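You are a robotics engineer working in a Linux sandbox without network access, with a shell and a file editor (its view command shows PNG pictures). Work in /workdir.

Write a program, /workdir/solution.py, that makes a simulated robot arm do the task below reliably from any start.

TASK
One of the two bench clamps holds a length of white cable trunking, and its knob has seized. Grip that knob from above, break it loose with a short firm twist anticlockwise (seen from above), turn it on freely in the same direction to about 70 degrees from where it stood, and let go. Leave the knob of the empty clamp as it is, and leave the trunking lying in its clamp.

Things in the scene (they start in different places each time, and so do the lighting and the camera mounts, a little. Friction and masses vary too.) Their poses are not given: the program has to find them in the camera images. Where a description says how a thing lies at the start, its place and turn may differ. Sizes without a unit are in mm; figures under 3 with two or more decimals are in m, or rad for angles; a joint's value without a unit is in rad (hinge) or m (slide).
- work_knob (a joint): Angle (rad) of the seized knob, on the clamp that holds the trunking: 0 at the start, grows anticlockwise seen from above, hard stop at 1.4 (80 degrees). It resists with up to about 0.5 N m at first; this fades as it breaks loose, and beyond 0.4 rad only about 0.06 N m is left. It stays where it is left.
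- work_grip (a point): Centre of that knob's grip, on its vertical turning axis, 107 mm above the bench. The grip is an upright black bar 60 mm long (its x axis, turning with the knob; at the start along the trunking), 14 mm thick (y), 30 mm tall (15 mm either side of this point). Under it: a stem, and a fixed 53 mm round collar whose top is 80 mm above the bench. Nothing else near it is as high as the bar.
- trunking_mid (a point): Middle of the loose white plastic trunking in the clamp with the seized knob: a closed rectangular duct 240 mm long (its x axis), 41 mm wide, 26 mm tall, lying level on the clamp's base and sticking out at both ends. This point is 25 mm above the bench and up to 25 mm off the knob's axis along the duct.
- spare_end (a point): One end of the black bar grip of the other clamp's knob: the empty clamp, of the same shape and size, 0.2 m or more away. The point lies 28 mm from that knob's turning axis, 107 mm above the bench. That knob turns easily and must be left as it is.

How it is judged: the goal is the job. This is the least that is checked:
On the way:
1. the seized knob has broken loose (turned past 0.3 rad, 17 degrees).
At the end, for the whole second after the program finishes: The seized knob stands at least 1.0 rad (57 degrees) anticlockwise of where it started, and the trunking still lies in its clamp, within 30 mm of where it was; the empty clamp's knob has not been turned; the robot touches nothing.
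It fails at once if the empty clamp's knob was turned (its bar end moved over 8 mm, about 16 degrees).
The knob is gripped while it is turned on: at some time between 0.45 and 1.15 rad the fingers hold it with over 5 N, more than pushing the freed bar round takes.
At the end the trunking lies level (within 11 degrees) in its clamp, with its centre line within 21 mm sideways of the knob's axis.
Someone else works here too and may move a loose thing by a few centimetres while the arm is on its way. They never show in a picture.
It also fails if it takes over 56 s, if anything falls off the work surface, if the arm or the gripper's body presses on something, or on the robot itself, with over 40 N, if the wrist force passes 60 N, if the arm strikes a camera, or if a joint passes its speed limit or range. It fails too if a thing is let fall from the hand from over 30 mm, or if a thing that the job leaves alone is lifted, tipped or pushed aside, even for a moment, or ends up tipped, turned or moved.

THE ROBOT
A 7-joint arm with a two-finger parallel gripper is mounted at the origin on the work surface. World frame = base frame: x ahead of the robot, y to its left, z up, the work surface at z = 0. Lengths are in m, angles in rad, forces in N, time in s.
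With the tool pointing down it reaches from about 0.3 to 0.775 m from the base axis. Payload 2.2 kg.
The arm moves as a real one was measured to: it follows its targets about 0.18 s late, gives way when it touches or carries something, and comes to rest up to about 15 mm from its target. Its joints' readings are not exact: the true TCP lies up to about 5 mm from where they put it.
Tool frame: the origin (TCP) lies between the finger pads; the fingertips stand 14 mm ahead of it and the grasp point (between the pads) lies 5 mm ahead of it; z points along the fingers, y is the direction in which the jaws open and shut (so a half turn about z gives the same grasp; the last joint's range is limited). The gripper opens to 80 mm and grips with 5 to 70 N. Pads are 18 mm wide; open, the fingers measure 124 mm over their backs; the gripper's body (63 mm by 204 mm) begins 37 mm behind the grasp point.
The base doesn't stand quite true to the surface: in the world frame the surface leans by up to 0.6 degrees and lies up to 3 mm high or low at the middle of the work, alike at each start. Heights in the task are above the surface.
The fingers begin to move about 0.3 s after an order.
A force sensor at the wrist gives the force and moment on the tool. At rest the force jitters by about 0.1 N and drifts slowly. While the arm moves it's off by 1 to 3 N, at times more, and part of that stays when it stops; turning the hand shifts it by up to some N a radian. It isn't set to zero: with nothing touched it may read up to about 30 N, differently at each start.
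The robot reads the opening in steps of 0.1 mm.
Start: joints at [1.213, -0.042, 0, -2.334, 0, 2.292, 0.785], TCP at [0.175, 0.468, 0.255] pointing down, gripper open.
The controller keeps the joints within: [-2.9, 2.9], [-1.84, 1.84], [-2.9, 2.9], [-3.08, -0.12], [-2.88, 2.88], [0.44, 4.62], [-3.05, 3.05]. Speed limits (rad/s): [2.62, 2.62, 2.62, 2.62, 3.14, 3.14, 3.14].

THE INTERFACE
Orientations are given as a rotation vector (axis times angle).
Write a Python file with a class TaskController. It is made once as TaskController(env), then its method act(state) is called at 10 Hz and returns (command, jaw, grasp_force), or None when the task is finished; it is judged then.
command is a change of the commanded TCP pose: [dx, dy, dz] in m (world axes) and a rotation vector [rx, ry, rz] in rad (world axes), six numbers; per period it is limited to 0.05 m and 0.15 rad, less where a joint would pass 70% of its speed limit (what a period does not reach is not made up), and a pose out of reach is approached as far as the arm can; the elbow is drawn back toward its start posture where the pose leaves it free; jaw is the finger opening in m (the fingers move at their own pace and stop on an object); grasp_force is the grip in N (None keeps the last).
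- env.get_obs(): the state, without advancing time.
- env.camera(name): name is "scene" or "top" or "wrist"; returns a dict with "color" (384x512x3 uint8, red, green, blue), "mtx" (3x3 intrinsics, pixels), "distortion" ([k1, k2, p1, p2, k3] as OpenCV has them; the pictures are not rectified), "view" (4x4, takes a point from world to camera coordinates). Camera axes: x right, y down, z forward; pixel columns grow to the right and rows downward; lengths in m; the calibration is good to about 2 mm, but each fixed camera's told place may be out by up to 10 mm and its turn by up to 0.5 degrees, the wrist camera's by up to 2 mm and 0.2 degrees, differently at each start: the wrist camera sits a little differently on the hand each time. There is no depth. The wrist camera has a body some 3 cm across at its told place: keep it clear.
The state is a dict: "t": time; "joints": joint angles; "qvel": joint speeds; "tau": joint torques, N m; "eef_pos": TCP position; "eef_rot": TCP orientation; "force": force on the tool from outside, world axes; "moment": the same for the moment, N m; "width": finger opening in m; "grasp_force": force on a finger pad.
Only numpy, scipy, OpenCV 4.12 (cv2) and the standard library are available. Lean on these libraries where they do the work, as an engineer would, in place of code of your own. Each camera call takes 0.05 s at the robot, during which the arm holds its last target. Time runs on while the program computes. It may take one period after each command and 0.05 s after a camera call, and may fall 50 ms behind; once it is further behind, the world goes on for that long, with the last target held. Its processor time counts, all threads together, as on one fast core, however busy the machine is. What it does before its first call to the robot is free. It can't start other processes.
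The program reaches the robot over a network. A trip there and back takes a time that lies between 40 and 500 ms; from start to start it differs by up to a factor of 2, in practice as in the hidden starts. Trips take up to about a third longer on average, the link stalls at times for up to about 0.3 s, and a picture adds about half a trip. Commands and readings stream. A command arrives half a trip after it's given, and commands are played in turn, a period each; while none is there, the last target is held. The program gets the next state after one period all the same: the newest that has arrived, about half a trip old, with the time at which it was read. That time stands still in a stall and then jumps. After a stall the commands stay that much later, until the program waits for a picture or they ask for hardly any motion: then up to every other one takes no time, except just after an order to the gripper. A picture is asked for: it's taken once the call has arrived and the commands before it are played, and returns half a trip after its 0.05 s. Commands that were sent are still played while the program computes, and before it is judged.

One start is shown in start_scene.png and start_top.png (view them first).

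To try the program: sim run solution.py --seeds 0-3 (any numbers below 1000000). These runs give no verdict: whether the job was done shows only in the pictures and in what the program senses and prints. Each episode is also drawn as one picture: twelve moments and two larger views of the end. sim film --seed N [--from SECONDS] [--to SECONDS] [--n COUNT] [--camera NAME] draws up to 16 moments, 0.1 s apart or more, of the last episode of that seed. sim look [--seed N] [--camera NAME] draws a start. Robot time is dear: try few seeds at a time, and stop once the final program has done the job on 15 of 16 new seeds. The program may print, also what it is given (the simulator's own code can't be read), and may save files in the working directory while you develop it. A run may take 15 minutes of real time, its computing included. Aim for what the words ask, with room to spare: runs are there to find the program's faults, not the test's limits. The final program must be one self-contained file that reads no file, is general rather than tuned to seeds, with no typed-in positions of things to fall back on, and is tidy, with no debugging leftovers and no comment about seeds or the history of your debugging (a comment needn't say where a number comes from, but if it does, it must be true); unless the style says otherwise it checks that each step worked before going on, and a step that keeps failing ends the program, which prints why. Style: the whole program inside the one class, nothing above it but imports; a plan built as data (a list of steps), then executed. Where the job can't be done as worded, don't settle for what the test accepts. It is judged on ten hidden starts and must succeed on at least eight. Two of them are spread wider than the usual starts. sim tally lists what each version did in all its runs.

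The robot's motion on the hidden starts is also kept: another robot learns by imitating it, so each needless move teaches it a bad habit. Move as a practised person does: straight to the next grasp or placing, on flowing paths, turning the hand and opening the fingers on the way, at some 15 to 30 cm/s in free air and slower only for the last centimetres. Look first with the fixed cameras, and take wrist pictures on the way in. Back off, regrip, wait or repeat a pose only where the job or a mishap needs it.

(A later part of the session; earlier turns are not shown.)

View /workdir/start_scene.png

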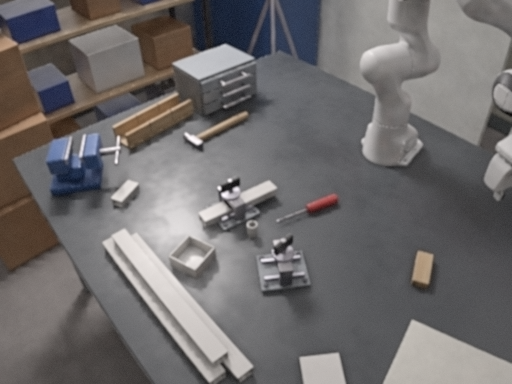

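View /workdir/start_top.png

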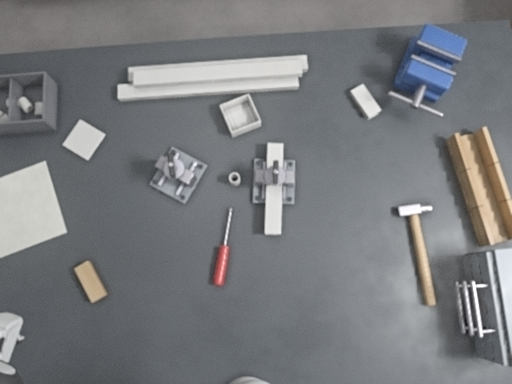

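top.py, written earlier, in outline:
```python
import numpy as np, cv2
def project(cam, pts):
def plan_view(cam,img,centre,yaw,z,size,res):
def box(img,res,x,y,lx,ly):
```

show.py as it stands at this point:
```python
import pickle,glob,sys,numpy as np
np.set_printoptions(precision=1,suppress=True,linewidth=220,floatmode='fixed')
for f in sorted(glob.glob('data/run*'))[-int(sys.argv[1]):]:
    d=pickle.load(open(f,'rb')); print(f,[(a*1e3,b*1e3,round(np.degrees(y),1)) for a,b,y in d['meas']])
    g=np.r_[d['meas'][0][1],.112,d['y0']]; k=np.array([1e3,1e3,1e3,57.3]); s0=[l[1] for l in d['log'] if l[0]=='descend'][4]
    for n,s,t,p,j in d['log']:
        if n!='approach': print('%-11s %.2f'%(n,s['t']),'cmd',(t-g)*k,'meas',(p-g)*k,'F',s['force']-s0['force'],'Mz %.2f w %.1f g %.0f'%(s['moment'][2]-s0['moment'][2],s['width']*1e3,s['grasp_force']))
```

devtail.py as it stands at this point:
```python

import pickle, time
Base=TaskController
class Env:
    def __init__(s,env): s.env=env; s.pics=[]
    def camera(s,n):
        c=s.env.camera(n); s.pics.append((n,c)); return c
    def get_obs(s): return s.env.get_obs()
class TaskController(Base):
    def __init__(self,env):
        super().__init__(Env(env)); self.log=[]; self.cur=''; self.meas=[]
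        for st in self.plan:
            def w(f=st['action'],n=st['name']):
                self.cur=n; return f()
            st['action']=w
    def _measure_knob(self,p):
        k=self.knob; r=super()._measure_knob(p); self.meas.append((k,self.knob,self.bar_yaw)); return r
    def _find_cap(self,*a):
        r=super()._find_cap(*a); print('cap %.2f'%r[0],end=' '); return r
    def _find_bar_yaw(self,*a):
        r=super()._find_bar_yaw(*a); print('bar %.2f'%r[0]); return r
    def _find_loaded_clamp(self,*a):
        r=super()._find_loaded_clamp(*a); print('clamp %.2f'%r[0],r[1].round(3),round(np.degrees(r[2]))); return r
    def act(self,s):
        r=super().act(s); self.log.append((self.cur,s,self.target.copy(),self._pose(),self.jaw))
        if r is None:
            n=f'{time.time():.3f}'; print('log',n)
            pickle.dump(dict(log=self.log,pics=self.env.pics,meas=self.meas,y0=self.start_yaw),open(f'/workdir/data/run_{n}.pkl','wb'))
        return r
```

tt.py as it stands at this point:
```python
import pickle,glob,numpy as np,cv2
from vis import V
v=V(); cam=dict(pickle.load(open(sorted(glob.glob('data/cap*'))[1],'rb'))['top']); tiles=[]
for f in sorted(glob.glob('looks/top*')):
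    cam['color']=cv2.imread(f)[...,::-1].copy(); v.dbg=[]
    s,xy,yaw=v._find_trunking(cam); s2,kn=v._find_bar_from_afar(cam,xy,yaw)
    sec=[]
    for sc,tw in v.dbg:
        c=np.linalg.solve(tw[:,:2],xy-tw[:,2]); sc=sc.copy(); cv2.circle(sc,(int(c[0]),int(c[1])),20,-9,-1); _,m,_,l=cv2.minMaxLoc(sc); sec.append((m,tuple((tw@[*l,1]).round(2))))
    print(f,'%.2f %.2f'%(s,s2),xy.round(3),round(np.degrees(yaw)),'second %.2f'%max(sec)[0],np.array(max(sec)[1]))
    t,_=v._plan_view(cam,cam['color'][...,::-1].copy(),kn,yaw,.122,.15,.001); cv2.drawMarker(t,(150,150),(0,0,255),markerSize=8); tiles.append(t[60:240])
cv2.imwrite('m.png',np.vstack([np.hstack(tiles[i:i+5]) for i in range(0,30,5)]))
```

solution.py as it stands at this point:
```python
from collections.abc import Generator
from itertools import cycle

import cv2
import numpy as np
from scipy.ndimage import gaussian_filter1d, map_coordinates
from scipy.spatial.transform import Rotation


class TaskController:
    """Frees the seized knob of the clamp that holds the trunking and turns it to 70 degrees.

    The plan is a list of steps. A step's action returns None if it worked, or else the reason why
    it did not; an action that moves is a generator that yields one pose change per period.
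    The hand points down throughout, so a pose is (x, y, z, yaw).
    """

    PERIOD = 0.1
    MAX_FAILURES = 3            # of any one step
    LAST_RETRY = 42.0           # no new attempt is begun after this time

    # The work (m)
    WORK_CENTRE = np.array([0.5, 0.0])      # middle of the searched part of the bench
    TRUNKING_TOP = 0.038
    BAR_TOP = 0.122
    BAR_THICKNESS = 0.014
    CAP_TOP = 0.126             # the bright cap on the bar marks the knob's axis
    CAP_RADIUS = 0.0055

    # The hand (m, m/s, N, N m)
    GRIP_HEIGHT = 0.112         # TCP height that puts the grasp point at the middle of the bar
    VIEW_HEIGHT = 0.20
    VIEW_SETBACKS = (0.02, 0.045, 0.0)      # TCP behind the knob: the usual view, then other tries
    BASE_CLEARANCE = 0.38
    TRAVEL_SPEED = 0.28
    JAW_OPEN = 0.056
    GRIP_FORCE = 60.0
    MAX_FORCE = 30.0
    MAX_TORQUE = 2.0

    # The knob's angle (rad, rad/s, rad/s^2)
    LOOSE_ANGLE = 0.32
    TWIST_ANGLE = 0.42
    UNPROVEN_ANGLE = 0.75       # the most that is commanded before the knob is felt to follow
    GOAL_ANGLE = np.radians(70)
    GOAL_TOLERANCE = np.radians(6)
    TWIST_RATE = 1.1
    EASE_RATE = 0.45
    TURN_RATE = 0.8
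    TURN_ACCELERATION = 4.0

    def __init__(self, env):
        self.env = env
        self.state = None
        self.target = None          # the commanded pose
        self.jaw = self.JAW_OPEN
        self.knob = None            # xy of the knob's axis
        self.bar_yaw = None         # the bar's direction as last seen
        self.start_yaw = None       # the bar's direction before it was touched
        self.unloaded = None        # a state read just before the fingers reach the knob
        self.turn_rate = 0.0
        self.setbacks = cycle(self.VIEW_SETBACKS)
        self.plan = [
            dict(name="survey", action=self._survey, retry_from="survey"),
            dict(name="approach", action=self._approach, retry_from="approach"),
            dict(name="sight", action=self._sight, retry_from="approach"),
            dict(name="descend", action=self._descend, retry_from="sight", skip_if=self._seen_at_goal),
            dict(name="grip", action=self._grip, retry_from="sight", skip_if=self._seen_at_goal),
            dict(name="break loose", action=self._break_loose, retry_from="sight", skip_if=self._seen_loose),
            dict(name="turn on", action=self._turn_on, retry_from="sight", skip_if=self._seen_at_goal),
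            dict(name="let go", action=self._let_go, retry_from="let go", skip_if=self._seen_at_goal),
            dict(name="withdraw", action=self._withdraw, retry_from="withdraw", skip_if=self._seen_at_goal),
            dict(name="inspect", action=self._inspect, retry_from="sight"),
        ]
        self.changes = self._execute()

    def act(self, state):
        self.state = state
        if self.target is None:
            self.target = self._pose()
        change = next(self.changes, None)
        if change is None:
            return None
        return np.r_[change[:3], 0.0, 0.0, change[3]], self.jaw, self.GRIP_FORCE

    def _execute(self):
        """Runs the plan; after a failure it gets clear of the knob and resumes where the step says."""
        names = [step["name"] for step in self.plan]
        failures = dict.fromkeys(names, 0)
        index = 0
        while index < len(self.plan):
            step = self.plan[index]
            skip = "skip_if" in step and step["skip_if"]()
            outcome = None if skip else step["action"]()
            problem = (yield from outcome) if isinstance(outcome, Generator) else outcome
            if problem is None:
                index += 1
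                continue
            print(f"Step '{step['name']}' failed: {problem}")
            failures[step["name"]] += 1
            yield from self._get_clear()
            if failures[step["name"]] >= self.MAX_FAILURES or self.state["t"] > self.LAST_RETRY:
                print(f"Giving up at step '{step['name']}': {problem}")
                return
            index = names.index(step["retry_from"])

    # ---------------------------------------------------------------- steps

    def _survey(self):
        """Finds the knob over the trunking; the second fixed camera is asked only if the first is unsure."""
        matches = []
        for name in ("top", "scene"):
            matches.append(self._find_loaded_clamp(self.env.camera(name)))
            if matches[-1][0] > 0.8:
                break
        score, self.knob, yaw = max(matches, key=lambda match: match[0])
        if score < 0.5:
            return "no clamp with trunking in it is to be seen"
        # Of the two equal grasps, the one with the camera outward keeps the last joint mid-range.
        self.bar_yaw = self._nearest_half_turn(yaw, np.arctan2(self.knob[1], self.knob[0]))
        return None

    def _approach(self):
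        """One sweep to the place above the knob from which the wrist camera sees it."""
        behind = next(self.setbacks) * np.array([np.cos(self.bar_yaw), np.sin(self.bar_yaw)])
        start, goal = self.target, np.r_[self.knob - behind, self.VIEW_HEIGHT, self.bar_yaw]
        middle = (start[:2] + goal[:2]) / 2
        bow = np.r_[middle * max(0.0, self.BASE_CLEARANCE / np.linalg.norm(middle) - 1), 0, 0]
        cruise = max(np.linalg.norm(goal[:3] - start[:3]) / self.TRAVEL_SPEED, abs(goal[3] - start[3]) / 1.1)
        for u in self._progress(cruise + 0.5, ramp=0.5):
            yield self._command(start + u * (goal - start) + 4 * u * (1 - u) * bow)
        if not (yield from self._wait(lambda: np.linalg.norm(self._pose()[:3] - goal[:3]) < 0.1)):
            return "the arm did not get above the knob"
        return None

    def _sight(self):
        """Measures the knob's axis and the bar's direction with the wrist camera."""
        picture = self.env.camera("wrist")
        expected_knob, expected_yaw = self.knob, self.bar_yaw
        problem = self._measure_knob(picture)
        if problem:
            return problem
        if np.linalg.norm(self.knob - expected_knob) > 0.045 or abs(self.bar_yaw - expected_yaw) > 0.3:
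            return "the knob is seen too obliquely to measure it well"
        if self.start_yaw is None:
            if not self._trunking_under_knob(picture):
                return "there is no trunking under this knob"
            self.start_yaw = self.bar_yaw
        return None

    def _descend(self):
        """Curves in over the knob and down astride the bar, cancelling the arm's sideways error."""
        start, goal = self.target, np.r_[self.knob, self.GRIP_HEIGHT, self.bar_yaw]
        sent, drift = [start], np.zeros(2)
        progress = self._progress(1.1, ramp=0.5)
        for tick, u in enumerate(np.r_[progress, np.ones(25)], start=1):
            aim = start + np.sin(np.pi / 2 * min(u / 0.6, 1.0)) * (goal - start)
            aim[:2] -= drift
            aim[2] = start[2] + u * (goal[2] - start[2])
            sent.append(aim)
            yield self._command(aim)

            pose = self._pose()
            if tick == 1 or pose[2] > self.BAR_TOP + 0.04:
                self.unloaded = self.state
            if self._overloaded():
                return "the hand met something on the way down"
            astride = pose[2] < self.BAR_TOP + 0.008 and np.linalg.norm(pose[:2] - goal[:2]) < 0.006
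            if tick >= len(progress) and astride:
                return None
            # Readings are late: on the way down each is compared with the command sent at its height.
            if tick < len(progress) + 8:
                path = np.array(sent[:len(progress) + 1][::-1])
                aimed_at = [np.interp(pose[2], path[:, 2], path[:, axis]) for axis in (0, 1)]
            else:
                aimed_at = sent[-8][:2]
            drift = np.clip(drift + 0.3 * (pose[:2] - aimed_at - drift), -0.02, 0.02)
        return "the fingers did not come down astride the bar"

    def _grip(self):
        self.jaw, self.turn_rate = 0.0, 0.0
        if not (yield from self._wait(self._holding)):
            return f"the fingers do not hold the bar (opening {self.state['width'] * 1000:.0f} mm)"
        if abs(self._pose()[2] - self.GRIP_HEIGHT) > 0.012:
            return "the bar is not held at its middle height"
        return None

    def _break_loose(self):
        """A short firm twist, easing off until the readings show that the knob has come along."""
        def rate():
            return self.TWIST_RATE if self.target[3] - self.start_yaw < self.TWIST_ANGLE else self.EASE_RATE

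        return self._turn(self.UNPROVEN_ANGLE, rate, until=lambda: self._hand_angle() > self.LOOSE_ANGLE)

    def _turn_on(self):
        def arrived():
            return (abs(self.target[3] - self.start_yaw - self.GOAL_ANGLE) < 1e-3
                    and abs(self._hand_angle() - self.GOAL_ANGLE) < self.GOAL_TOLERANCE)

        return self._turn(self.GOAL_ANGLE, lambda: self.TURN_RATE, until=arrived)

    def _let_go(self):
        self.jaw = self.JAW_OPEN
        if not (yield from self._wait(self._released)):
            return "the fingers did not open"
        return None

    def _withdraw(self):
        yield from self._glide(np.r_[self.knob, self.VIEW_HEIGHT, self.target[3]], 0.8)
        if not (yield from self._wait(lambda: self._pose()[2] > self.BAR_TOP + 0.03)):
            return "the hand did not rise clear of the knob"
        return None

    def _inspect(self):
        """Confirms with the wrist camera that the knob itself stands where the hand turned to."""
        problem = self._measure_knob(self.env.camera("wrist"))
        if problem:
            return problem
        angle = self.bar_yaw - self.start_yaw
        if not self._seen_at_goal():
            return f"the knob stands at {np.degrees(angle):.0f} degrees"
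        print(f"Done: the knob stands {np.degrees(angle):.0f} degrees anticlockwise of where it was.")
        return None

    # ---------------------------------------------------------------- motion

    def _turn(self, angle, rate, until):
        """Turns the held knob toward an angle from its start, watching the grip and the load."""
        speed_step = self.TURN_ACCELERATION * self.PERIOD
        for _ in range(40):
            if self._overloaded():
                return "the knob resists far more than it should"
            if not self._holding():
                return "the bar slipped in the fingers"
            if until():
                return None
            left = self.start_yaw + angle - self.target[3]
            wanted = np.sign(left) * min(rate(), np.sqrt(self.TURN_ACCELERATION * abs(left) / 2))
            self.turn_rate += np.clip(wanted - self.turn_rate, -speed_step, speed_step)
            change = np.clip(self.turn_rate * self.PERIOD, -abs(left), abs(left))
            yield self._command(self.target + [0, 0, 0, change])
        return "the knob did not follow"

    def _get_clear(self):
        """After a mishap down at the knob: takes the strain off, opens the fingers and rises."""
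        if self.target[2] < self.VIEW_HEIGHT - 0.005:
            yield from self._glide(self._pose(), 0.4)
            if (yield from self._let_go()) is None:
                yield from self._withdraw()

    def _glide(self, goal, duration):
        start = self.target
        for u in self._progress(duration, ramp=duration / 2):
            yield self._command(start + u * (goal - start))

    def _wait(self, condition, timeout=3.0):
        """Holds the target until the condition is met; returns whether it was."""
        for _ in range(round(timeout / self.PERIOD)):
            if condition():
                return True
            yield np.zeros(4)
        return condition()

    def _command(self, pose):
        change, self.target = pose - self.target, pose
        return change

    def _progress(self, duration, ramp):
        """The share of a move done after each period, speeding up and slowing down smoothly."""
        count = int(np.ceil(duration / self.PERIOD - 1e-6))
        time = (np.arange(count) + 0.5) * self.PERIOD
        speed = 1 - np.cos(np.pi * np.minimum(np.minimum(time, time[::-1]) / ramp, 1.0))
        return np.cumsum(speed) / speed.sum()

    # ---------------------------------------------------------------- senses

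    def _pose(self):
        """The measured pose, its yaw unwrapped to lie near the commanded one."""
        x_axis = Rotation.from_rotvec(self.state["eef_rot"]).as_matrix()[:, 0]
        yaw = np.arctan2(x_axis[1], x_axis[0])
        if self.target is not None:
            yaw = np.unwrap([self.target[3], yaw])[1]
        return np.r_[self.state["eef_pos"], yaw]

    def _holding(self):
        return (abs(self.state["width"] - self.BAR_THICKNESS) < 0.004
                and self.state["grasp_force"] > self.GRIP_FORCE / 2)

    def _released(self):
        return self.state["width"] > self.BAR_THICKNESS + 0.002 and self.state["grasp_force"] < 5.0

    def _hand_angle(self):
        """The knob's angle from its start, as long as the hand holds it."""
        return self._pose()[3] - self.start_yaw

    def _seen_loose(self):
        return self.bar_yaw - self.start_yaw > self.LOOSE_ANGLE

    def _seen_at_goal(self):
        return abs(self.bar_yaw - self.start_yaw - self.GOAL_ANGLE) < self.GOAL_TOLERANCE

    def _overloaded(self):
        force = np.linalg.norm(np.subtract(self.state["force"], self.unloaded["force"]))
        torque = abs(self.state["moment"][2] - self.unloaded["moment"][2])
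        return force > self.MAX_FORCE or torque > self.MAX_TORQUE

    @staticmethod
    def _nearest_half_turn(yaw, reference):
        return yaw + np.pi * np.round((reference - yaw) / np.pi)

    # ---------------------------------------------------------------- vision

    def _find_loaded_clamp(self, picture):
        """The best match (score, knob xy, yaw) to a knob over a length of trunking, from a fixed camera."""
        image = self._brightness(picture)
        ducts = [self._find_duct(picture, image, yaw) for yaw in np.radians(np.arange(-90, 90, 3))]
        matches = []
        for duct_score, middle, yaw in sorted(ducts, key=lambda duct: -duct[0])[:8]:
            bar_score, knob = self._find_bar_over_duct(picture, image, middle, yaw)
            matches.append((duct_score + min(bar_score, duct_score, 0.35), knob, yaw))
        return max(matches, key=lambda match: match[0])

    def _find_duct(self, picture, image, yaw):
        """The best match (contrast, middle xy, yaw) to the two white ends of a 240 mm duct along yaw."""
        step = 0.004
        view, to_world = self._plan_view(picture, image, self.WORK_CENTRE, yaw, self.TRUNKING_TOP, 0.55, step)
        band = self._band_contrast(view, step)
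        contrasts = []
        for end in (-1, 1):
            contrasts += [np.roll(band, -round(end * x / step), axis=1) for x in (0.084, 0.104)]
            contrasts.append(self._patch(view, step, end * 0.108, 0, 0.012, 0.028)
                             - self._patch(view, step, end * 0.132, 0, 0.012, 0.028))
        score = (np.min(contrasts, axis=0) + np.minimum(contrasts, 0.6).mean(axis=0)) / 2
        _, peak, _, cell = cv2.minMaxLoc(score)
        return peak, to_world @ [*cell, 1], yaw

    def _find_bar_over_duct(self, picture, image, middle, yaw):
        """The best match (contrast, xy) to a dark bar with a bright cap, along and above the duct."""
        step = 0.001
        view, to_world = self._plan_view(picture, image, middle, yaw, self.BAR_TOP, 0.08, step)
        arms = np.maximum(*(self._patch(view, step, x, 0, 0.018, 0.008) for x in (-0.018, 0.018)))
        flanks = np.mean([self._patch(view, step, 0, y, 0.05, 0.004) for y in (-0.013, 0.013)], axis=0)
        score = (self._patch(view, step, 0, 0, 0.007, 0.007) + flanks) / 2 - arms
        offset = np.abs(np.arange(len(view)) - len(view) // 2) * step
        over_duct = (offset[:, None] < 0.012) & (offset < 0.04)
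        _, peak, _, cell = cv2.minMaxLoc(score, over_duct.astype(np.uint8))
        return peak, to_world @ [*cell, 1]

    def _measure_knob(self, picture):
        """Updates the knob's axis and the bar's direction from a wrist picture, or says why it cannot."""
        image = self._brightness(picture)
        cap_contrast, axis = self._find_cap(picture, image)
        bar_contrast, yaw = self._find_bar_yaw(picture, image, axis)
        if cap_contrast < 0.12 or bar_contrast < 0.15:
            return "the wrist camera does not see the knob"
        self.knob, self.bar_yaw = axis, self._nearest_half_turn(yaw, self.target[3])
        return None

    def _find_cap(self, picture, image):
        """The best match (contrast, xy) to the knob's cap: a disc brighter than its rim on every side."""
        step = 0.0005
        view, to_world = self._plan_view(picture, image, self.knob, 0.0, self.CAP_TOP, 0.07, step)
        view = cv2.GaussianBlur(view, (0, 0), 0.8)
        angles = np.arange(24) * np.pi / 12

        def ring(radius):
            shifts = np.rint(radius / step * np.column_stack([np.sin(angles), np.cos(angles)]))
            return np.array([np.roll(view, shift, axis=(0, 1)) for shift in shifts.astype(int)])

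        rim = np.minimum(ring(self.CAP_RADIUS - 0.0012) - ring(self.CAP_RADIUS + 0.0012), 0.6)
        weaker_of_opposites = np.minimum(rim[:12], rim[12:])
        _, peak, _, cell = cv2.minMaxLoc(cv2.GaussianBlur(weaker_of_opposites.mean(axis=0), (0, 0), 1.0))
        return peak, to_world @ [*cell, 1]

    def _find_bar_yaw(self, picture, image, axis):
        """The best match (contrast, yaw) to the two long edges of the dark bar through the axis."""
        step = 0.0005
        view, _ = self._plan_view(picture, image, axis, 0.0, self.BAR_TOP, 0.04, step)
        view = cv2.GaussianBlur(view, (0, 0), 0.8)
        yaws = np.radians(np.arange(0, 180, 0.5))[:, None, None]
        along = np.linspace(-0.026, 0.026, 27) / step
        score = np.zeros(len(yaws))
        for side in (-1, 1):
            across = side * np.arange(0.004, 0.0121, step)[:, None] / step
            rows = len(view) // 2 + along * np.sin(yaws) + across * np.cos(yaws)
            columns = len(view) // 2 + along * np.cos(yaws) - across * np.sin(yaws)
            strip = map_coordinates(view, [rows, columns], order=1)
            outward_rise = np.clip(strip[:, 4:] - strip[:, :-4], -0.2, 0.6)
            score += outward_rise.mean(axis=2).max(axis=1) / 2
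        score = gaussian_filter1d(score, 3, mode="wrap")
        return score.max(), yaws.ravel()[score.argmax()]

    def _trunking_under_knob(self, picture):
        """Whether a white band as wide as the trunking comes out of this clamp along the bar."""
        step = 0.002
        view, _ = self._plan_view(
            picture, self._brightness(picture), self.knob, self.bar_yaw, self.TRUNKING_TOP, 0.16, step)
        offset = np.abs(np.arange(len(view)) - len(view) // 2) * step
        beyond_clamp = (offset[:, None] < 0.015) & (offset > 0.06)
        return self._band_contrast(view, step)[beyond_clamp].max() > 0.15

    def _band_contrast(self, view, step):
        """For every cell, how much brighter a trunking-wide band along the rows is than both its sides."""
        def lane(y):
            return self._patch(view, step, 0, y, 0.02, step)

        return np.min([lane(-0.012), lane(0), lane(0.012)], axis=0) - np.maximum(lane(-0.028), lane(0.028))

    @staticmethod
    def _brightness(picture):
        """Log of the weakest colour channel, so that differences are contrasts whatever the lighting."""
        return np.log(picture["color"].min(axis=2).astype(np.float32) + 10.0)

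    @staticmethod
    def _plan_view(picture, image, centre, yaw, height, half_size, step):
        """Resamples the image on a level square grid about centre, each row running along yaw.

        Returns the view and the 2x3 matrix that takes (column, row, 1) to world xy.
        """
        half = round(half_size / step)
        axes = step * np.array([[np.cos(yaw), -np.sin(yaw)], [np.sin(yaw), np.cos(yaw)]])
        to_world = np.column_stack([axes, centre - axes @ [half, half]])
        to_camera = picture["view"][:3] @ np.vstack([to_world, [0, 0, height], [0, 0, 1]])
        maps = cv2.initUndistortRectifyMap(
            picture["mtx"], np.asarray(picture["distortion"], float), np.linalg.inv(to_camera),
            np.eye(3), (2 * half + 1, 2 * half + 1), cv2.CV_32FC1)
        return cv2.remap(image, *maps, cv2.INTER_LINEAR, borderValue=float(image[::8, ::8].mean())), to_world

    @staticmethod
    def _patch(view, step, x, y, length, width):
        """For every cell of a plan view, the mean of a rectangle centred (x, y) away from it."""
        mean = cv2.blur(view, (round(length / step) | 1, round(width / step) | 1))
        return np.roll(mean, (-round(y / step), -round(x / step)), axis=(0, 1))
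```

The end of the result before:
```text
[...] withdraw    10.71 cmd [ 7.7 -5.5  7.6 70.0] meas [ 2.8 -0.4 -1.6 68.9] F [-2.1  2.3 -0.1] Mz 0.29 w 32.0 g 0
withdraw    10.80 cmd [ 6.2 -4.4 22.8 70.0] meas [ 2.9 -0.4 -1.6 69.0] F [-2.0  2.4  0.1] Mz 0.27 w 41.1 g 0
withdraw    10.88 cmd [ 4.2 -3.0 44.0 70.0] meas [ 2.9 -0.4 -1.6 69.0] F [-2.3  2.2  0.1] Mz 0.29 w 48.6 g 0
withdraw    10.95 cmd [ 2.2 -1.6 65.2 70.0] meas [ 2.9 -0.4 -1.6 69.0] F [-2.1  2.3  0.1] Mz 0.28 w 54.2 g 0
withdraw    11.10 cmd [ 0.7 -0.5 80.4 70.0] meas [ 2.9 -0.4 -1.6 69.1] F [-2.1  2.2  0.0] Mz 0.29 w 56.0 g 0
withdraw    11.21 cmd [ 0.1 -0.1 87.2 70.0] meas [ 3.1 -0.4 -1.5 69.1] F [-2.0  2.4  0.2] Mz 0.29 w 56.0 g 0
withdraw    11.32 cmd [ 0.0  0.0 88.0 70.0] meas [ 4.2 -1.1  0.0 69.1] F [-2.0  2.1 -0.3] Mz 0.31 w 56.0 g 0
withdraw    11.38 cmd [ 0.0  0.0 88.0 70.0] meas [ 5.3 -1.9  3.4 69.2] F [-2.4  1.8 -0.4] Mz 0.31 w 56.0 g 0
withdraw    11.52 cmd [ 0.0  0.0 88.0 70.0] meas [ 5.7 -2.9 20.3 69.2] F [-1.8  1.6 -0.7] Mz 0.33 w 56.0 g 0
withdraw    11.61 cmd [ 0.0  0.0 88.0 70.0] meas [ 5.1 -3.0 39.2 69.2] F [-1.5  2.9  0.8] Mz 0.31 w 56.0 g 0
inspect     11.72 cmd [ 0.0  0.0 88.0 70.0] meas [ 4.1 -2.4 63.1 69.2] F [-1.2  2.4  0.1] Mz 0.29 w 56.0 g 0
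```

```bash
cd /workdir; cat > wp.py <<'E'
import pickle,glob,sys,numpy as np,cv2
from top import project
tiles=[]
for f in sorted(glob.glob('data/run*'))[-int(sys.argv[1]):]:
    d=pickle.load(open(f,'rb')); ws=[c for n,c in d['pics'] if n=='wrist']
    for c,(a,k,y) in list(zip(ws,d['meas']))[:int(sys.argv[2]) if len(sys.argv)>2 else 2]:
        im=c['color'][...,::-1].copy(); u=np.array([np.cos(y),np.sin(y)])
        for p in project(c,[[*k,.126],[*(k+u*.035),.122],[*(k-u*.035),.122]]): cv2.circle(im,tuple(np.rint(p).astype(int)),2,(0,0,255),-1)
        tiles.append(im[40:340,106:406])
n=min(6,len(tiles))
while len(tiles)%n: tiles.append(tiles[0]*0)
cv2.imwrite('m.png',np.vstack([np.hstack(tiles[i:i+n]) for i in range(0,len(tiles),n)]))
E
python3 wp.py 4
```

View /workdir/m.png

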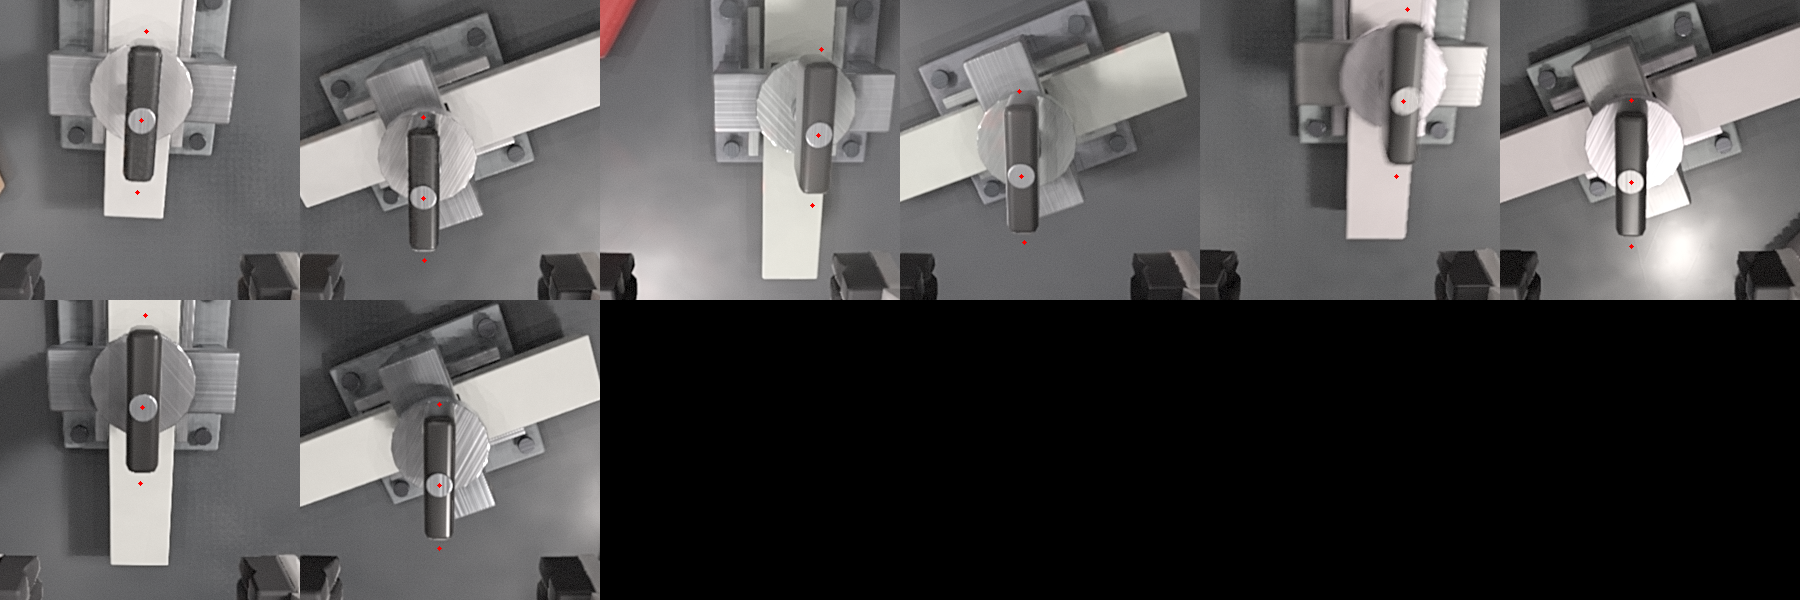

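```bash
cd /workdir; python3 - <<'E'
s=open('solution.py').read()
def rep(a,b):
    global s
    assert s.count(a)==1,a
    s=s.replace(a,b)
rep('''        cap_contrast, axis = self._find_cap(picture, image)
        bar_contrast, yaw = self._find_bar_yaw(picture, image, axis)
''','''        matches = [(contrast, axis, *self._find_bar_yaw(picture, image, axis))
                   for contrast, axis in self._find_caps(picture, image)]
        cap_contrast, axis, bar_contrast, yaw = max(matches, key=lambda match: match[0] + match[2])
''')
rep('''    def _find_cap(self, picture, image):
        """The best match (contrast, xy) to the knob's cap''','''    def _find_caps(self, picture, image):
        """The best matches (contrast, xy) to the knob's cap''')
rep('''        _, peak, _, cell = cv2.minMaxLoc(cv2.GaussianBlur(weaker_of_opposites.mean(axis=0), (0, 0), 1.0))
        return peak, to_world @ [*cell, 1]
''','''        score = cv2.GaussianBlur(weaker_of_opposites.mean(axis=0), (0, 0), 1.0)
        matches = []
        for _ in range(4):
            _, peak, _, cell = cv2.minMaxLoc(score)
            if matches and peak < 0.4 * matches[0][0]:
                break
            matches.append((peak, to_world @ [*cell, 1]))
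            cv2.circle(score, cell, round(2 * self.CAP_RADIUS / step), -1.0, cv2.FILLED)
        return matches
''')
rep("self._progress(cruise + 0.5, ramp=0.5)","self._progress(cruise + 0.7, ramp=0.7)")
open('solution.py','w').write(s)
t=open('devtail.py').read()
t=t.replace("""    def _find_cap(self,*a):
        r=super()._find_cap(*a); print('cap %.2f'%r[0],end=' '); return r""","""    def _find_caps(self,*a):
        r=super()._find_caps(*a); print('caps',[round(x[0],2) for x in r],end=' '); return r""").replace("print('bar %.2f'%r[0])","print('bar %.2f'%r[0],end=' ')")
open('devtail.py','w').write(t)
E
cat > off.py <<'E'
import pickle,glob,numpy as np,cv2,time
from solution import TaskController as T
rng=np.random.default_rng(0); c=T(None)
for f in sorted(glob.glob('data/run*')):
    d=pickle.load(open(f,'rb')); ws=[p for n,p in d['pics'] if n=='wrist']
    for i,(p,(a,k,y)) in enumerate(zip(ws,d['meas'])):
        out=[]
        for blur in (0,7,13):
            q=dict(p)
            if blur: q['color']=cv2.blur(p['color'],(blur,1))
            c.knob=k+rng.uniform(-.04,.04,2); c.target=np.r_[0,0,0,y]; im=c._brightness(q); t=time.process_time()
            m=[(round(s,2),round(c._find_bar_yaw(q,im,ax)[0],2)) for s,ax in c._find_caps(q,im)]
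            r=c._measure_knob(q); out.append(f"{' '.join('%.2f/%.2f'%x for x in m)} err {np.linalg.norm(c.knob-k)*1e3:.1f} {np.degrees(c.bar_yaw-y):.1f} {'FAIL' if r else ''}")
        c.knob,c.bar_yaw=k,y
        print(i,c._trunking_under_knob(p),' | '.join(out))
cam=dict(pickle.load(open(sorted(glob.glob('data/cap*'))[1],'rb'))['top']); o=[]
for f in sorted(glob.glob('looks/top*')):
    cam['color']=cv2.imread(f)[...,::-1].copy(); o.append(c._find_loaded_clamp(cam)[0])
print(np.round(o,2))
for f in sorted(glob.glob('data/hov*')):
    d=pickle.load(open(f,'rb')); print([c._find_loaded_clamp(p) for n,p,_,_ in d['pics'][:2]])
E
python3 off.py
```

```text
0 True 0.44/0.55 err 0.4 0.0  | 0.38/0.45 0.24/0.10 0.19/0.07 err 0.3 -0.5  | 0.28/0.26 0.27/0.11 0.16/0.15 err 0.1 0.5 
1 True 0.46/0.53 err 0.1 0.0  | 0.39/0.35 err 0.3 0.0  | 0.29/0.17 0.16/0.25 0.12/0.02 err 1.0 0.5 
0 True 0.38/0.42 err 0.2 0.0  | 0.33/0.27 0.14/0.06 err 0.1 -0.5  | 0.23/0.14 0.13/0.07 err 29.2 -0.5 FAIL
1 False 0.33/0.39 err 0.2 0.0  | 0.30/0.29 err 0.2 0.0  | 0.25/0.15 0.13/0.03 0.12/0.10 err 18.0 0.0 FAIL
0 True 0.26/0.40 0.12/0.15 0.11/0.13 err 0.4 0.0  | 0.24/0.30 0.13/0.10 0.13/0.11 0.10/0.17 err 0.3 0.5  | 0.23/0.19 0.14/0.07 0.11/0.09 0.10/0.10 err 1.0 0.0 
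1 True 0.43/0.59 err 0.1 0.0  | 0.39/0.53 err 0.3 -0.5  | 0.30/0.28 0.23/0.11 err 0.6 -0.5 
0 True 0.46/0.52 err 0.4 0.0  | 0.40/0.38 0.24/0.12 0.17/0.10 err 0.5 0.0  | 0.31/0.23 0.30/0.12 0.20/0.12 0.16/0.14 err 0.3 0.5 
1 True 0.39/0.54 0.22/0.17 err 0.1 0.0  | 0.30/0.33 0.17/0.12 0.13/0.18 err 0.3 0.0  | 0.24/0.16 0.16/0.05 0.11/0.11 err 0.9 0.5 
[1.01 0.98 1.01 0.96 0.96 0.99 0.99 0.94 1.01 0.99 0.96 0.96 1.01 1.01
 0.99 0.97 1.02 0.96 0.99 0.98 1.03 1.02 0.96 0.89 0.99 0.93 1.05 1.03
 0.97 1.01]
[(0.9747193813323974, array([ 0.4076717 , -0.10050117]), np.float64(0.6806784082777885)), (0.5929639339447021, array([ 0.40486302, -0.12722403]), np.float64(0.6806784082777885))]
[(0.9756458759307861, array([0.44281357, 0.24633049]), np.float64(-0.05235987755982989)), (0.9369909524917602, array([0.46946255, 0.23892565]), np.float64(-0.05235987755982989))]
[(0.8925693988800049, array([0.49685422, 0.27020567]), np.float64(0.05235987755982989)), (0.9067766427993774, array([0.487, 0.282]), np.float64(0.0))]
```

```bash
cd /workdir; python3 - <<'E'
s=open('solution.py').read()
def rep(a,b):
    global s
    assert s.count(a)==1,a
    s=s.replace(a,b)
rep('''            if matches[-1][0] > 0.8:
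''','''            self.clamp_certain = matches[-1][0] > 0.8
            if self.clamp_certain:
''')
rep("if not self._trunking_under_knob(picture):","if not (self.clamp_certain or self._trunking_under_knob(picture)):")
rep('''        self.knob = None ''','''        self.clamp_certain = False  # whether a fixed camera showed clearly which clamp holds the trunking
        self.knob = None ''')
open('solution.py','w').write(s)
E
cat > fault.py <<'E'

Dev=TaskController
class TaskController(Dev):
    nsight=0; nturn=0
    def _find_loaded_clamp(self,p):
        r=super()._find_loaded_clamp(p)
        self.nl=getattr(self,'nl',0)+1
        return (0.3,*r[1:]) if self.nl==1 else (min(r[0],.75),*r[1:])   # top camera useless
    def _sight(self):
        r=super()._sight()
        if r is None:
            self.nsight+=1
            if self.nsight==1:   # a finger lands on the bar
                self.knob=self.knob+0.034*np.array([-np.sin(self.bar_yaw),np.cos(self.bar_yaw)])
        return r
    def _turn_on(self):
        self.nturn+=1
        if self.nturn==1: return (yield from self._turn(0.8,lambda:0.8,lambda:self._hand_angle()>0.75))  # stops short
        return (yield from super()._turn_on())
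E
cat solution.py devtail.py fault.py > devf.py; sim run devf.py --seeds 3; python3 show.py 1 | awk 'NR%3==1'
```

```text
seed 3: ran (24.66 s, 0.27 s of it while the program computed)
  peaks (forces smoothed over 0.04 s; joint_speed as a share of its limit): {'wrist_N': 39.62, 'joint_speed': 0.3}
  printed:
    clamp 1.01 [ 0.454 -0.212] -12
    clamp 0.60 [ 0.467 -0.194] -12
    caps [0.27, 0.12] bar 0.46 bar 0.07 Step 'descend' failed: the hand met something on the way down
    caps [0.28, 0.2, 0.18] bar 0.43 bar 0.08 bar 0.07 caps [0.28, 0.12] bar 0.40 bar 0.18 Step 'inspect' failed: the knob stands at 45 degrees
    caps [0.25, 0.12] bar 0.39 bar 0.18 caps [0.44] bar 0.52 Done: the knob stands 68 degrees anticlockwise of where it was.
    log 1799222906.685
seed 3 drawn, picture: /workdir/pics/film_10_3.png
1 run
data/run_1799222906.685.pkl [(array([ 466.9, -194.4]), array([ 456.4, -208.9]), np.float64(-14.0)), (array([ 464.6, -175.9]), array([ 455.6, -209.4]), np.float64(-14.5)), (array([ 455.6, -209.4]), array([ 456.1, -209.4]), np.float64(31.5)), (array([ 456.1, -209.4]), array([ 456.1, -209.4]), np.float64(32.0)), (array([ 456.1, -209.4]), array([ 456.1, -208.9]), np.float64(54.0))]
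descend     5.34 cmd [ 0.1 20.9 77.3  1.4] meas [-15.9  23.4  87.3   1.7] F [-0.3 -0.1 -0.1] Mz -0.01 w 56.0 g 0
descend     5.66 cmd [14.4 29.2 36.7  0.0] meas [-15.9  23.3  87.3   1.7] F [-0.1 -0.3 -0.0] Mz -0.00 w 56.0 g 0
descend     5.90 cmd [14.9 28.2  3.4  0.0] meas [-13.5  24.6  85.8   1.3] F [-1.1 -0.2  0.5] Mz -0.01 w 56.0 g 0
descend     6.25 cmd [15.7 26.6  0.0  0.0] meas [ 2.5 34.4 53.7  0.2] F [-0.4 -0.0  1.1] Mz -0.01 w 56.0 g 0
descend     6.57 cmd [12.1 31.0 13.0 -0.2] meas [ 9.4 35.1 26.2 -0.7] F [-13.0   6.1  24.7] Mz -0.49 w 56.0 g 12
descend     6.84 cmd [ 8.1 35.6 26.1 -0.4] meas [ 9.4 34.9 26.4 -0.9] F [-12.2   6.1  25.5] Mz -0.43 w 56.0 g 12
descend     7.12 cmd [ 8.1 35.6 26.1 -0.4] meas [ 9.5 34.9 26.8 -1.0] F [-10.2   3.6  16.6] Mz -0.35 w 56.0 g 8
descend     7.45 cmd [ 8.2 34.9 42.2 -0.4] meas [ 8.8 35.3 26.8 -0.3] F [-5.0  0.5  6.9] Mz -0.18 w 56.0 g 3
descend     7.74 cmd [ 8.2 33.2 82.6 -0.4] meas [ 8.8 35.3 26.8 -0.2] F [-4.7  0.2  6.6] Mz -0.19 w 56.0 g 3
descend     7.99 cmd [ 8.2 33.0 88.0 -0.4] meas [ 8.7 35.4 27.0 -0.0] F [-0.5 -0.6  0.1] Mz 0.01 w 56.0 g 0
descend     8.32 cmd [ 8.1 32.6 87.6 -0.4] meas [ 9.5 36.4 54.2  0.4] F [-0.2 -0.6  0.2] Mz -0.02 w 56.0 g 0
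descend     9.29 cmd [ 1.6  8.3 65.6 -0.5] meas [ 8.9 35.6 84.4  0.3] F [-0.3 -0.2  0.0] Mz -0.00 w 56.0 g 0
descend     9.62 cmd [-2.3 -6.4 22.4 -0.5] meas [ 8.8 35.3 84.4  0.3] F [-0.2 -0.1  0.2] Mz -0.01 w 56.0 g 0
descend     9.92 cmd [-0.6 -4.4  0.4 -0.5] meas [ 1.4 18.9 74.9 -1.2] F [-0.3 -0.0  1.4] Mz -0.01 w 56.0 g 0
descend     10.19 cmd [ 1.4 -3.0  0.0 -0.5] meas [-5.6 -4.3 36.5 -1.4] F [-0.5 -0.8 -0.0] Mz -0.02 w 56.0 g 0
grip        10.51 cmd [ 1.9 -2.6  0.0 -0.5] meas [-5.6 -1.5  1.0 -0.8] F [-0.6 -0.3  0.1] Mz -0.02 w 56.0 g 0
grip        10.75 cmd [ 1.9 -2.6  0.0 -0.5] meas [-4.6  0.7 -1.3 -0.6] F [-0.1 -0.5 -0.2] Mz -0.01 w 56.0 g 0
grip        11.08 cmd [ 1.9 -2.6  0.0 -0.5] meas [-4.1  1.7 -1.4 -0.6] F [ 0.0 -0.3  0.0] Mz -0.01 w 56.0 g 0
grip        11.43 cmd [ 1.9 -2.6  0.0 -0.5] meas [-4.0  1.8 -1.5 -0.6] F [-0.4 -0.5 -0.0] Mz -0.01 w 28.7 g 0
break loose 11.69 cmd [ 1.9 -2.6  0.0  6.4] meas [-4.2  1.0 -1.5 -0.6] F [-1.0  0.8  1.5] Mz 0.40 w 13.8 g 60
break loose 11.98 cmd [ 1.9 -2.6  0.0 23.9] meas [-4.2  1.0 -1.5 -0.6] F [-2.6 -0.6  3.5] Mz 0.46 w 13.8 g 60
break loose 12.29 cmd [ 1.9 -2.6  0.0 33.7] meas [-4.2  0.9 -1.6  1.4] F [-2.4 -0.3  4.0] Mz -0.63 w 13.8 g 60
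break loose 12.62 cmd [ 1.9 -2.6  0.0 41.0] meas [-4.4 -0.2 -1.5 17.0] F [ 0.4 -1.6 -0.8] Mz -0.21 w 13.8 g 60
turn on     12.92 cmd [ 1.9 -2.6  0.0 45.8] meas [-4.2 -1.0 -1.5 29.5] F [ 1.6 -1.8 -2.9] Mz -0.08 w 13.8 g 60
turn on     13.20 cmd [ 1.9 -2.6  0.0 45.8] meas [-4.1 -1.5 -1.5 37.0] F [ 0.9 -2.1 -2.7] Mz -0.11 w 13.8 g 60
turn on     13.47 cmd [ 1.9 -2.6  0.0 45.8] meas [-3.9 -1.8 -1.5 42.7] F [ 1.2 -2.4 -2.9] Mz -0.09 w 13.8 g 60
let go      13.82 cmd [ 1.9 -2.6  0.0 45.8] meas [-3.9 -1.8 -1.5 44.2] F [ 1.2 -2.9 -2.8] Mz -0.11 w 13.8 g 60
let go      14.12 cmd [ 1.9 -2.6  0.0 45.8] meas [-3.9 -1.8 -1.5 44.3] F [ 1.1 -2.4 -2.9] Mz -0.10 w 13.8 g 60
withdraw    14.40 cmd [ 1.8 -2.6  0.8 45.8] meas [-3.5 -1.0 -1.5 44.5] F [0.2 0.4 0.0] Mz -0.02 w 18.5 g 0
withdraw    14.72 cmd [ 0.5 -1.6 44.0 45.8] meas [-3.0  0.1 -1.5 44.7] F [-0.4  0.7  0.1] Mz -0.01 w 50.3 g 0
withdraw    14.93 cmd [-0.7 -0.5 87.2 45.8] meas [-2.9  0.2 -1.5 44.7] F [-0.4  0.6  0.2] Mz -0.03 w 56.0 g 0
withdraw    15.32 cmd [-0.8 -0.5 88.0 45.8] meas [ 0.1 -0.9 14.2 44.8] F [-0.6  0.7 -0.6] Mz -0.02 w 56.0 g 0
descend     16.95 cmd [-0.7 -0.6 84.6 45.9] meas [-0.9 -0.1 85.1 45.1] F [-0.3  0.5  0.4] Mz -0.03 w 56.0 g 0
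descend     17.25 cmd [-0.2 -0.9 51.3 46.0] meas [-0.9 -0.1 85.1 45.1] F [-0.3  0.5  0.5] Mz -0.02 w 56.0 g 0
descend     17.55 cmd [-0.1 -1.0 10.7 46.0] meas [-0.9  0.1 85.0 45.1] F [-0.2  0.2  0.4] Mz -0.02 w 56.0 g 0
descend     17.83 cmd [ 0.8 -1.9  0.0 46.0] meas [-2.4  1.5 69.6 45.2] F [-0.2  1.4  1.1] Mz -0.03 w 56.0 g 0
descend     18.15 cmd [ 1.7 -3.0  0.0 46.0] meas [-2.5  2.2 22.2 45.2] F [ 0.7 -0.4  0.1] Mz -0.01 w 56.0 g 0
grip        18.41 cmd [ 1.7 -3.0  0.0 46.0] meas [-3.8  2.5 -0.5 45.1] F [-0.1  0.2 -0.2] Mz -0.03 w 56.0 g 0
grip        18.72 cmd [ 1.7 -3.0  0.0 46.0] meas [-3.9  1.9 -1.5 45.2] F [0.1 0.4 0.3] Mz -0.02 w 56.0 g 0
grip        19.05 cmd [ 1.7 -3.0  0.0 46.0] meas [-4.0  1.7 -1.5 45.2] F [ 0.1  0.6 -0.0] Mz -0.04 w 49.1 g 0
grip        19.35 cmd [ 1.7 -3.0  0.0 46.0] meas [-4.0  1.7 -1.4 45.2] F [ 3.0 -7.8 -3.8] Mz -0.08 w 19.6 g 6
turn on     19.63 cmd [ 1.7 -3.0  0.0 57.3] meas [-2.5 -1.1 -1.2 45.1] F [-3.5  1.2  2.6] Mz -0.06 w 13.8 g 60
turn on     19.90 cmd [ 1.7 -3.0  0.0 66.9] meas [-2.5 -1.1 -1.2 45.1] F [-3.8  1.3  2.8] Mz -0.07 w 13.8 g 60
turn on     20.26 cmd [ 1.7 -3.0  0.0 70.0] meas [-2.5 -1.2 -1.2 53.3] F [ 2.0 -2.0 -3.2] Mz -0.11 w 13.8 g 60
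turn on     20.55 cmd [ 1.7 -3.0  0.0 70.0] meas [-2.2 -1.5 -1.2 63.1] F [ 2.5 -1.8 -2.7] Mz -0.10 w 13.8 g 60
let go      20.84 cmd [ 1.7 -3.0  0.0 70.0] meas [-2.1 -1.7 -1.2 67.9] F [ 2.2 -1.9 -3.3] Mz -0.09 w 13.8 g 60
let go      21.14 cmd [ 1.7 -3.0  0.0 70.0] meas [-2.1 -1.7 -1.2 68.5] F [ 2.2 -1.6 -3.1] Mz -0.10 w 13.8 g 60
withdraw    21.43 cmd [ 1.6 -3.0  0.8 70.0] meas [-1.8 -1.1 -1.2 68.7] F [-0.1  1.4  0.2] Mz -0.04 w 19.3 g 0
withdraw    21.73 cmd [ 0.7 -1.8 44.0 70.0] meas [-1.5 -0.6 -1.2 68.8] F [0.1 1.0 0.3] Mz -0.04 w 48.6 g 0
withdraw    22.06 cmd [-0.3 -0.5 87.2 70.0] meas [-1.5 -0.5 -1.2 68.9] F [-0.2  1.0  0.1] Mz -0.05 w 56.0 g 0
withdraw    22.35 cmd [-0.3 -0.5 88.0 70.0] meas [ 0.2 -1.2 14.7 69.0] F [-1.2  1.7 -0.5] Mz -0.04 w 56.0 g 0
```

```bash
cd /workdir; python3 wp.py 1 6; sed -n 1,260p solution.py; awk 'length>115' solution.py
```

View /workdir/m.png

```text
from collections.abc import Generator
from itertools import cycle

import cv2
import numpy as np
from scipy.ndimage import gaussian_filter1d, map_coordinates
from scipy.spatial.transform import Rotation


class TaskController:
    """Frees the seized knob of the clamp that holds the trunking and turns it to 70 degrees.

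    The plan is a list of steps. A step's action returns None if it worked, or else the reason why
    it did not; an action that moves is a generator that yields one pose change per period.
    The hand points down throughout, so a pose is (x, y, z, yaw).
    """

    PERIOD = 0.1
    MAX_FAILURES = 3            # of any one step
    LAST_RETRY = 42.0           # no new attempt is begun after this time

    # The work (m)
    WORK_CENTRE = np.array([0.5, 0.0])      # middle of the searched part of the bench
    TRUNKING_TOP = 0.038
    BAR_TOP = 0.122
    BAR_THICKNESS = 0.014
    CAP_TOP = 0.126             # the bright cap on the bar marks the knob's axis
    CAP_RADIUS = 0.0055

    # The hand (m, m/s, N, N m)
    GRIP_HEIGHT = 0.112         # TCP height that puts the grasp point at the middle of the bar
    VIEW_HEIGHT = 0.20
    VIEW_SETBACKS = (0.02, 0.045, 0.0)      # TCP behind the knob: the usual view, then other tries
    BASE_CLEARANCE = 0.38
    TRAVEL_SPEED = 0.28
    JAW_OPEN = 0.056
    GRIP_FORCE = 60.0
    MAX_FORCE = 30.0
    MAX_TORQUE = 2.0

    # The knob's angle (rad, rad/s, rad/s^2)
    LOOSE_ANGLE = 0.32
    TWIST_ANGLE = 0.42
    UNPROVEN_ANGLE = 0.75       # the most that is commanded before the knob is felt to follow
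    GOAL_ANGLE = np.radians(70)
    GOAL_TOLERANCE = np.radians(6)
    TWIST_RATE = 1.1
    EASE_RATE = 0.45
    TURN_RATE = 0.8
    TURN_ACCELERATION = 4.0

    def __init__(self, env):
        self.env = env
        self.state = None
        self.target = None          # the commanded pose
        self.jaw = self.JAW_OPEN
        self.clamp_certain = False  # whether a fixed camera showed clearly which clamp holds the trunking
        self.knob = None            # xy of the knob's axis
        self.bar_yaw = None         # the bar's direction as last seen
        self.start_yaw = None       # the bar's direction before it was touched
        self.unloaded = None        # a state read just before the fingers reach the knob
        self.turn_rate = 0.0
        self.setbacks = cycle(self.VIEW_SETBACKS)
        self.plan = [
            dict(name="survey", action=self._survey, retry_from="survey"),
            dict(name="approach", action=self._approach, retry_from="approach"),
            dict(name="sight", action=self._sight, retry_from="approach"),
            dict(name="descend", action=self._descend, retry_from="sight", skip_if=self._seen_at_goal),
            dict(name="grip", action=self._grip, retry_from="sight", skip_if=self._seen_at_goal),
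            dict(name="break loose", action=self._break_loose, retry_from="sight", skip_if=self._seen_loose),
            dict(name="turn on", action=self._turn_on, retry_from="sight", skip_if=self._seen_at_goal),
            dict(name="let go", action=self._let_go, retry_from="let go", skip_if=self._seen_at_goal),
            dict(name="withdraw", action=self._withdraw, retry_from="withdraw", skip_if=self._seen_at_goal),
            dict(name="inspect", action=self._inspect, retry_from="sight"),
        ]
        self.changes = self._execute()

    def act(self, state):
        self.state = state
        if self.target is None:
            self.target = self._pose()
        change = next(self.changes, None)
        if change is None:
            return None
        return np.r_[change[:3], 0.0, 0.0, change[3]], self.jaw, self.GRIP_FORCE

    def _execute(self):
        """Runs the plan; after a failure it gets clear of the knob and resumes where the step says."""
        names = [step["name"] for step in self.plan]
        failures = dict.fromkeys(names, 0)
        index = 0
        while index < len(self.plan):
            step = self.plan[index]
            skip = "skip_if" in step and step["skip_if"]()
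            outcome = None if skip else step["action"]()
            problem = (yield from outcome) if isinstance(outcome, Generator) else outcome
            if problem is None:
                index += 1
                continue
            print(f"Step '{step['name']}' failed: {problem}")
            failures[step["name"]] += 1
            yield from self._get_clear()
            if failures[step["name"]] >= self.MAX_FAILURES or self.state["t"] > self.LAST_RETRY:
                print(f"Giving up at step '{step['name']}': {problem}")
                return
            index = names.index(step["retry_from"])

    # ---------------------------------------------------------------- steps

    def _survey(self):
        """Finds the knob over the trunking; the second fixed camera is asked only if the first is unsure."""
        matches = []
        for name in ("top", "scene"):
            matches.append(self._find_loaded_clamp(self.env.camera(name)))
            self.clamp_certain = matches[-1][0] > 0.8
            if self.clamp_certain:
                break
        score, self.knob, yaw = max(matches, key=lambda match: match[0])
        if score < 0.5:
            return "no clamp with trunking in it is to be seen"
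        # Of the two equal grasps, the one with the camera outward keeps the last joint mid-range.
        self.bar_yaw = self._nearest_half_turn(yaw, np.arctan2(self.knob[1], self.knob[0]))
        return None

    def _approach(self):
        """One sweep to the place above the knob from which the wrist camera sees it."""
        behind = next(self.setbacks) * np.array([np.cos(self.bar_yaw), np.sin(self.bar_yaw)])
        start, goal = self.target, np.r_[self.knob - behind, self.VIEW_HEIGHT, self.bar_yaw]
        middle = (start[:2] + goal[:2]) / 2
        bow = np.r_[middle * max(0.0, self.BASE_CLEARANCE / np.linalg.norm(middle) - 1), 0, 0]
        cruise = max(np.linalg.norm(goal[:3] - start[:3]) / self.TRAVEL_SPEED, abs(goal[3] - start[3]) / 1.1)
        for u in self._progress(cruise + 0.7, ramp=0.7):
            yield self._command(start + u * (goal - start) + 4 * u * (1 - u) * bow)
        if not (yield from self._wait(lambda: np.linalg.norm(self._pose()[:3] - goal[:3]) < 0.1)):
            return "the arm did not get above the knob"
        return None

    def _sight(self):
        """Measures the knob's axis and the bar's direction with the wrist camera."""
        picture = self.env.camera("wrist")
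        expected_knob, expected_yaw = self.knob, self.bar_yaw
        problem = self._measure_knob(picture)
        if problem:
            return problem
        if np.linalg.norm(self.knob - expected_knob) > 0.045 or abs(self.bar_yaw - expected_yaw) > 0.3:
            return "the knob is seen too obliquely to measure it well"
        if self.start_yaw is None:
            if not (self.clamp_certain or self._trunking_under_knob(picture)):
                return "there is no trunking under this knob"
            self.start_yaw = self.bar_yaw
        return None

    def _descend(self):
        """Curves in over the knob and down astride the bar, cancelling the arm's sideways error."""
        start, goal = self.target, np.r_[self.knob, self.GRIP_HEIGHT, self.bar_yaw]
        sent, drift = [start], np.zeros(2)
        progress = self._progress(1.1, ramp=0.5)
        for tick, u in enumerate(np.r_[progress, np.ones(25)], start=1):
            aim = start + np.sin(np.pi / 2 * min(u / 0.6, 1.0)) * (goal - start)
            aim[:2] -= drift
            aim[2] = start[2] + u * (goal[2] - start[2])
            sent.append(aim)
            yield self._command(aim)

            pose = self._pose()
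            if tick == 1 or pose[2] > self.BAR_TOP + 0.04:
                self.unloaded = self.state
            if self._overloaded():
                return "the hand met something on the way down"
            astride = pose[2] < self.BAR_TOP + 0.008 and np.linalg.norm(pose[:2] - goal[:2]) < 0.006
            if tick >= len(progress) and astride:
                return None
            # Readings are late: on the way down each is compared with the command sent at its height.
            if tick < len(progress) + 8:
                path = np.array(sent[:len(progress) + 1][::-1])
                aimed_at = [np.interp(pose[2], path[:, 2], path[:, axis]) for axis in (0, 1)]
            else:
                aimed_at = sent[-8][:2]
            drift = np.clip(drift + 0.3 * (pose[:2] - aimed_at - drift), -0.02, 0.02)
        return "the fingers did not come down astride the bar"

    def _grip(self):
        self.jaw, self.turn_rate = 0.0, 0.0
        if not (yield from self._wait(self._holding)):
            return f"the fingers do not hold the bar (opening {self.state['width'] * 1000:.0f} mm)"
        if abs(self._pose()[2] - self.GRIP_HEIGHT) > 0.012:
            return "the bar is not held at its middle height"
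        return None

    def _break_loose(self):
        """A short firm twist, easing off until the readings show that the knob has come along."""
        def rate():
            return self.TWIST_RATE if self.target[3] - self.start_yaw < self.TWIST_ANGLE else self.EASE_RATE

        return self._turn(self.UNPROVEN_ANGLE, rate, until=lambda: self._hand_angle() > self.LOOSE_ANGLE)

    def _turn_on(self):
        def arrived():
            return (abs(self.target[3] - self.start_yaw - self.GOAL_ANGLE) < 1e-3
                    and abs(self._hand_angle() - self.GOAL_ANGLE) < self.GOAL_TOLERANCE)

        return self._turn(self.GOAL_ANGLE, lambda: self.TURN_RATE, until=arrived)

    def _let_go(self):
        self.jaw = self.JAW_OPEN
        if not (yield from self._wait(self._released)):
            return "the fingers did not open"
        return None

    def _withdraw(self):
        yield from self._glide(np.r_[self.knob, self.VIEW_HEIGHT, self.target[3]], 0.8)
        if not (yield from self._wait(lambda: self._pose()[2] > self.BAR_TOP + 0.03)):
            return "the hand did not rise clear of the knob"
        return None

    def _inspect(self):
        """Confirms with the wrist camera that the knob itself stands where the hand turned to."""
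        problem = self._measure_knob(self.env.camera("wrist"))
        if problem:
            return problem
        angle = self.bar_yaw - self.start_yaw
        if not self._seen_at_goal():
            return f"the knob stands at {np.degrees(angle):.0f} degrees"
        print(f"Done: the knob stands {np.degrees(angle):.0f} degrees anticlockwise of where it was.")
        return None

    # ---------------------------------------------------------------- motion

    def _turn(self, angle, rate, until):
        """Turns the held knob toward an angle from its start, watching the grip and the load."""
        speed_step = self.TURN_ACCELERATION * self.PERIOD
        for _ in range(40):
            if self._overloaded():
                return "the knob resists far more than it should"
            if not self._holding():
                return "the bar slipped in the fingers"
            if until():
                return None
            left = self.start_yaw + angle - self.target[3]
            wanted = np.sign(left) * min(rate(), np.sqrt(self.TURN_ACCELERATION * abs(left) / 2))
            self.turn_rate += np.clip(wanted - self.turn_rate, -speed_step, speed_step)
            change = np.clip(self.turn_rate * self.PERIOD, -abs(left), abs(left))
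            yield self._command(self.target + [0, 0, 0, change])
        return "the knob did not follow"

    def _get_clear(self):
        """After a mishap down at the knob: takes the strain off, opens the fingers and rises."""
        if self.target[2] < self.VIEW_HEIGHT - 0.005:
            yield from self._glide(self._pose(), 0.4)
            if (yield from self._let_go()) is None:
                yield from self._withdraw()

    def _glide(self, goal, duration):
        start = self.target
        for u in self._progress(duration, ramp=duration / 2):
            yield self._command(start + u * (goal - start))

    def _wait(self, condition, timeout=3.0):
        """Holds the target until the condition is met; returns whether it was."""
        for _ in range(round(timeout / self.PERIOD)):
```

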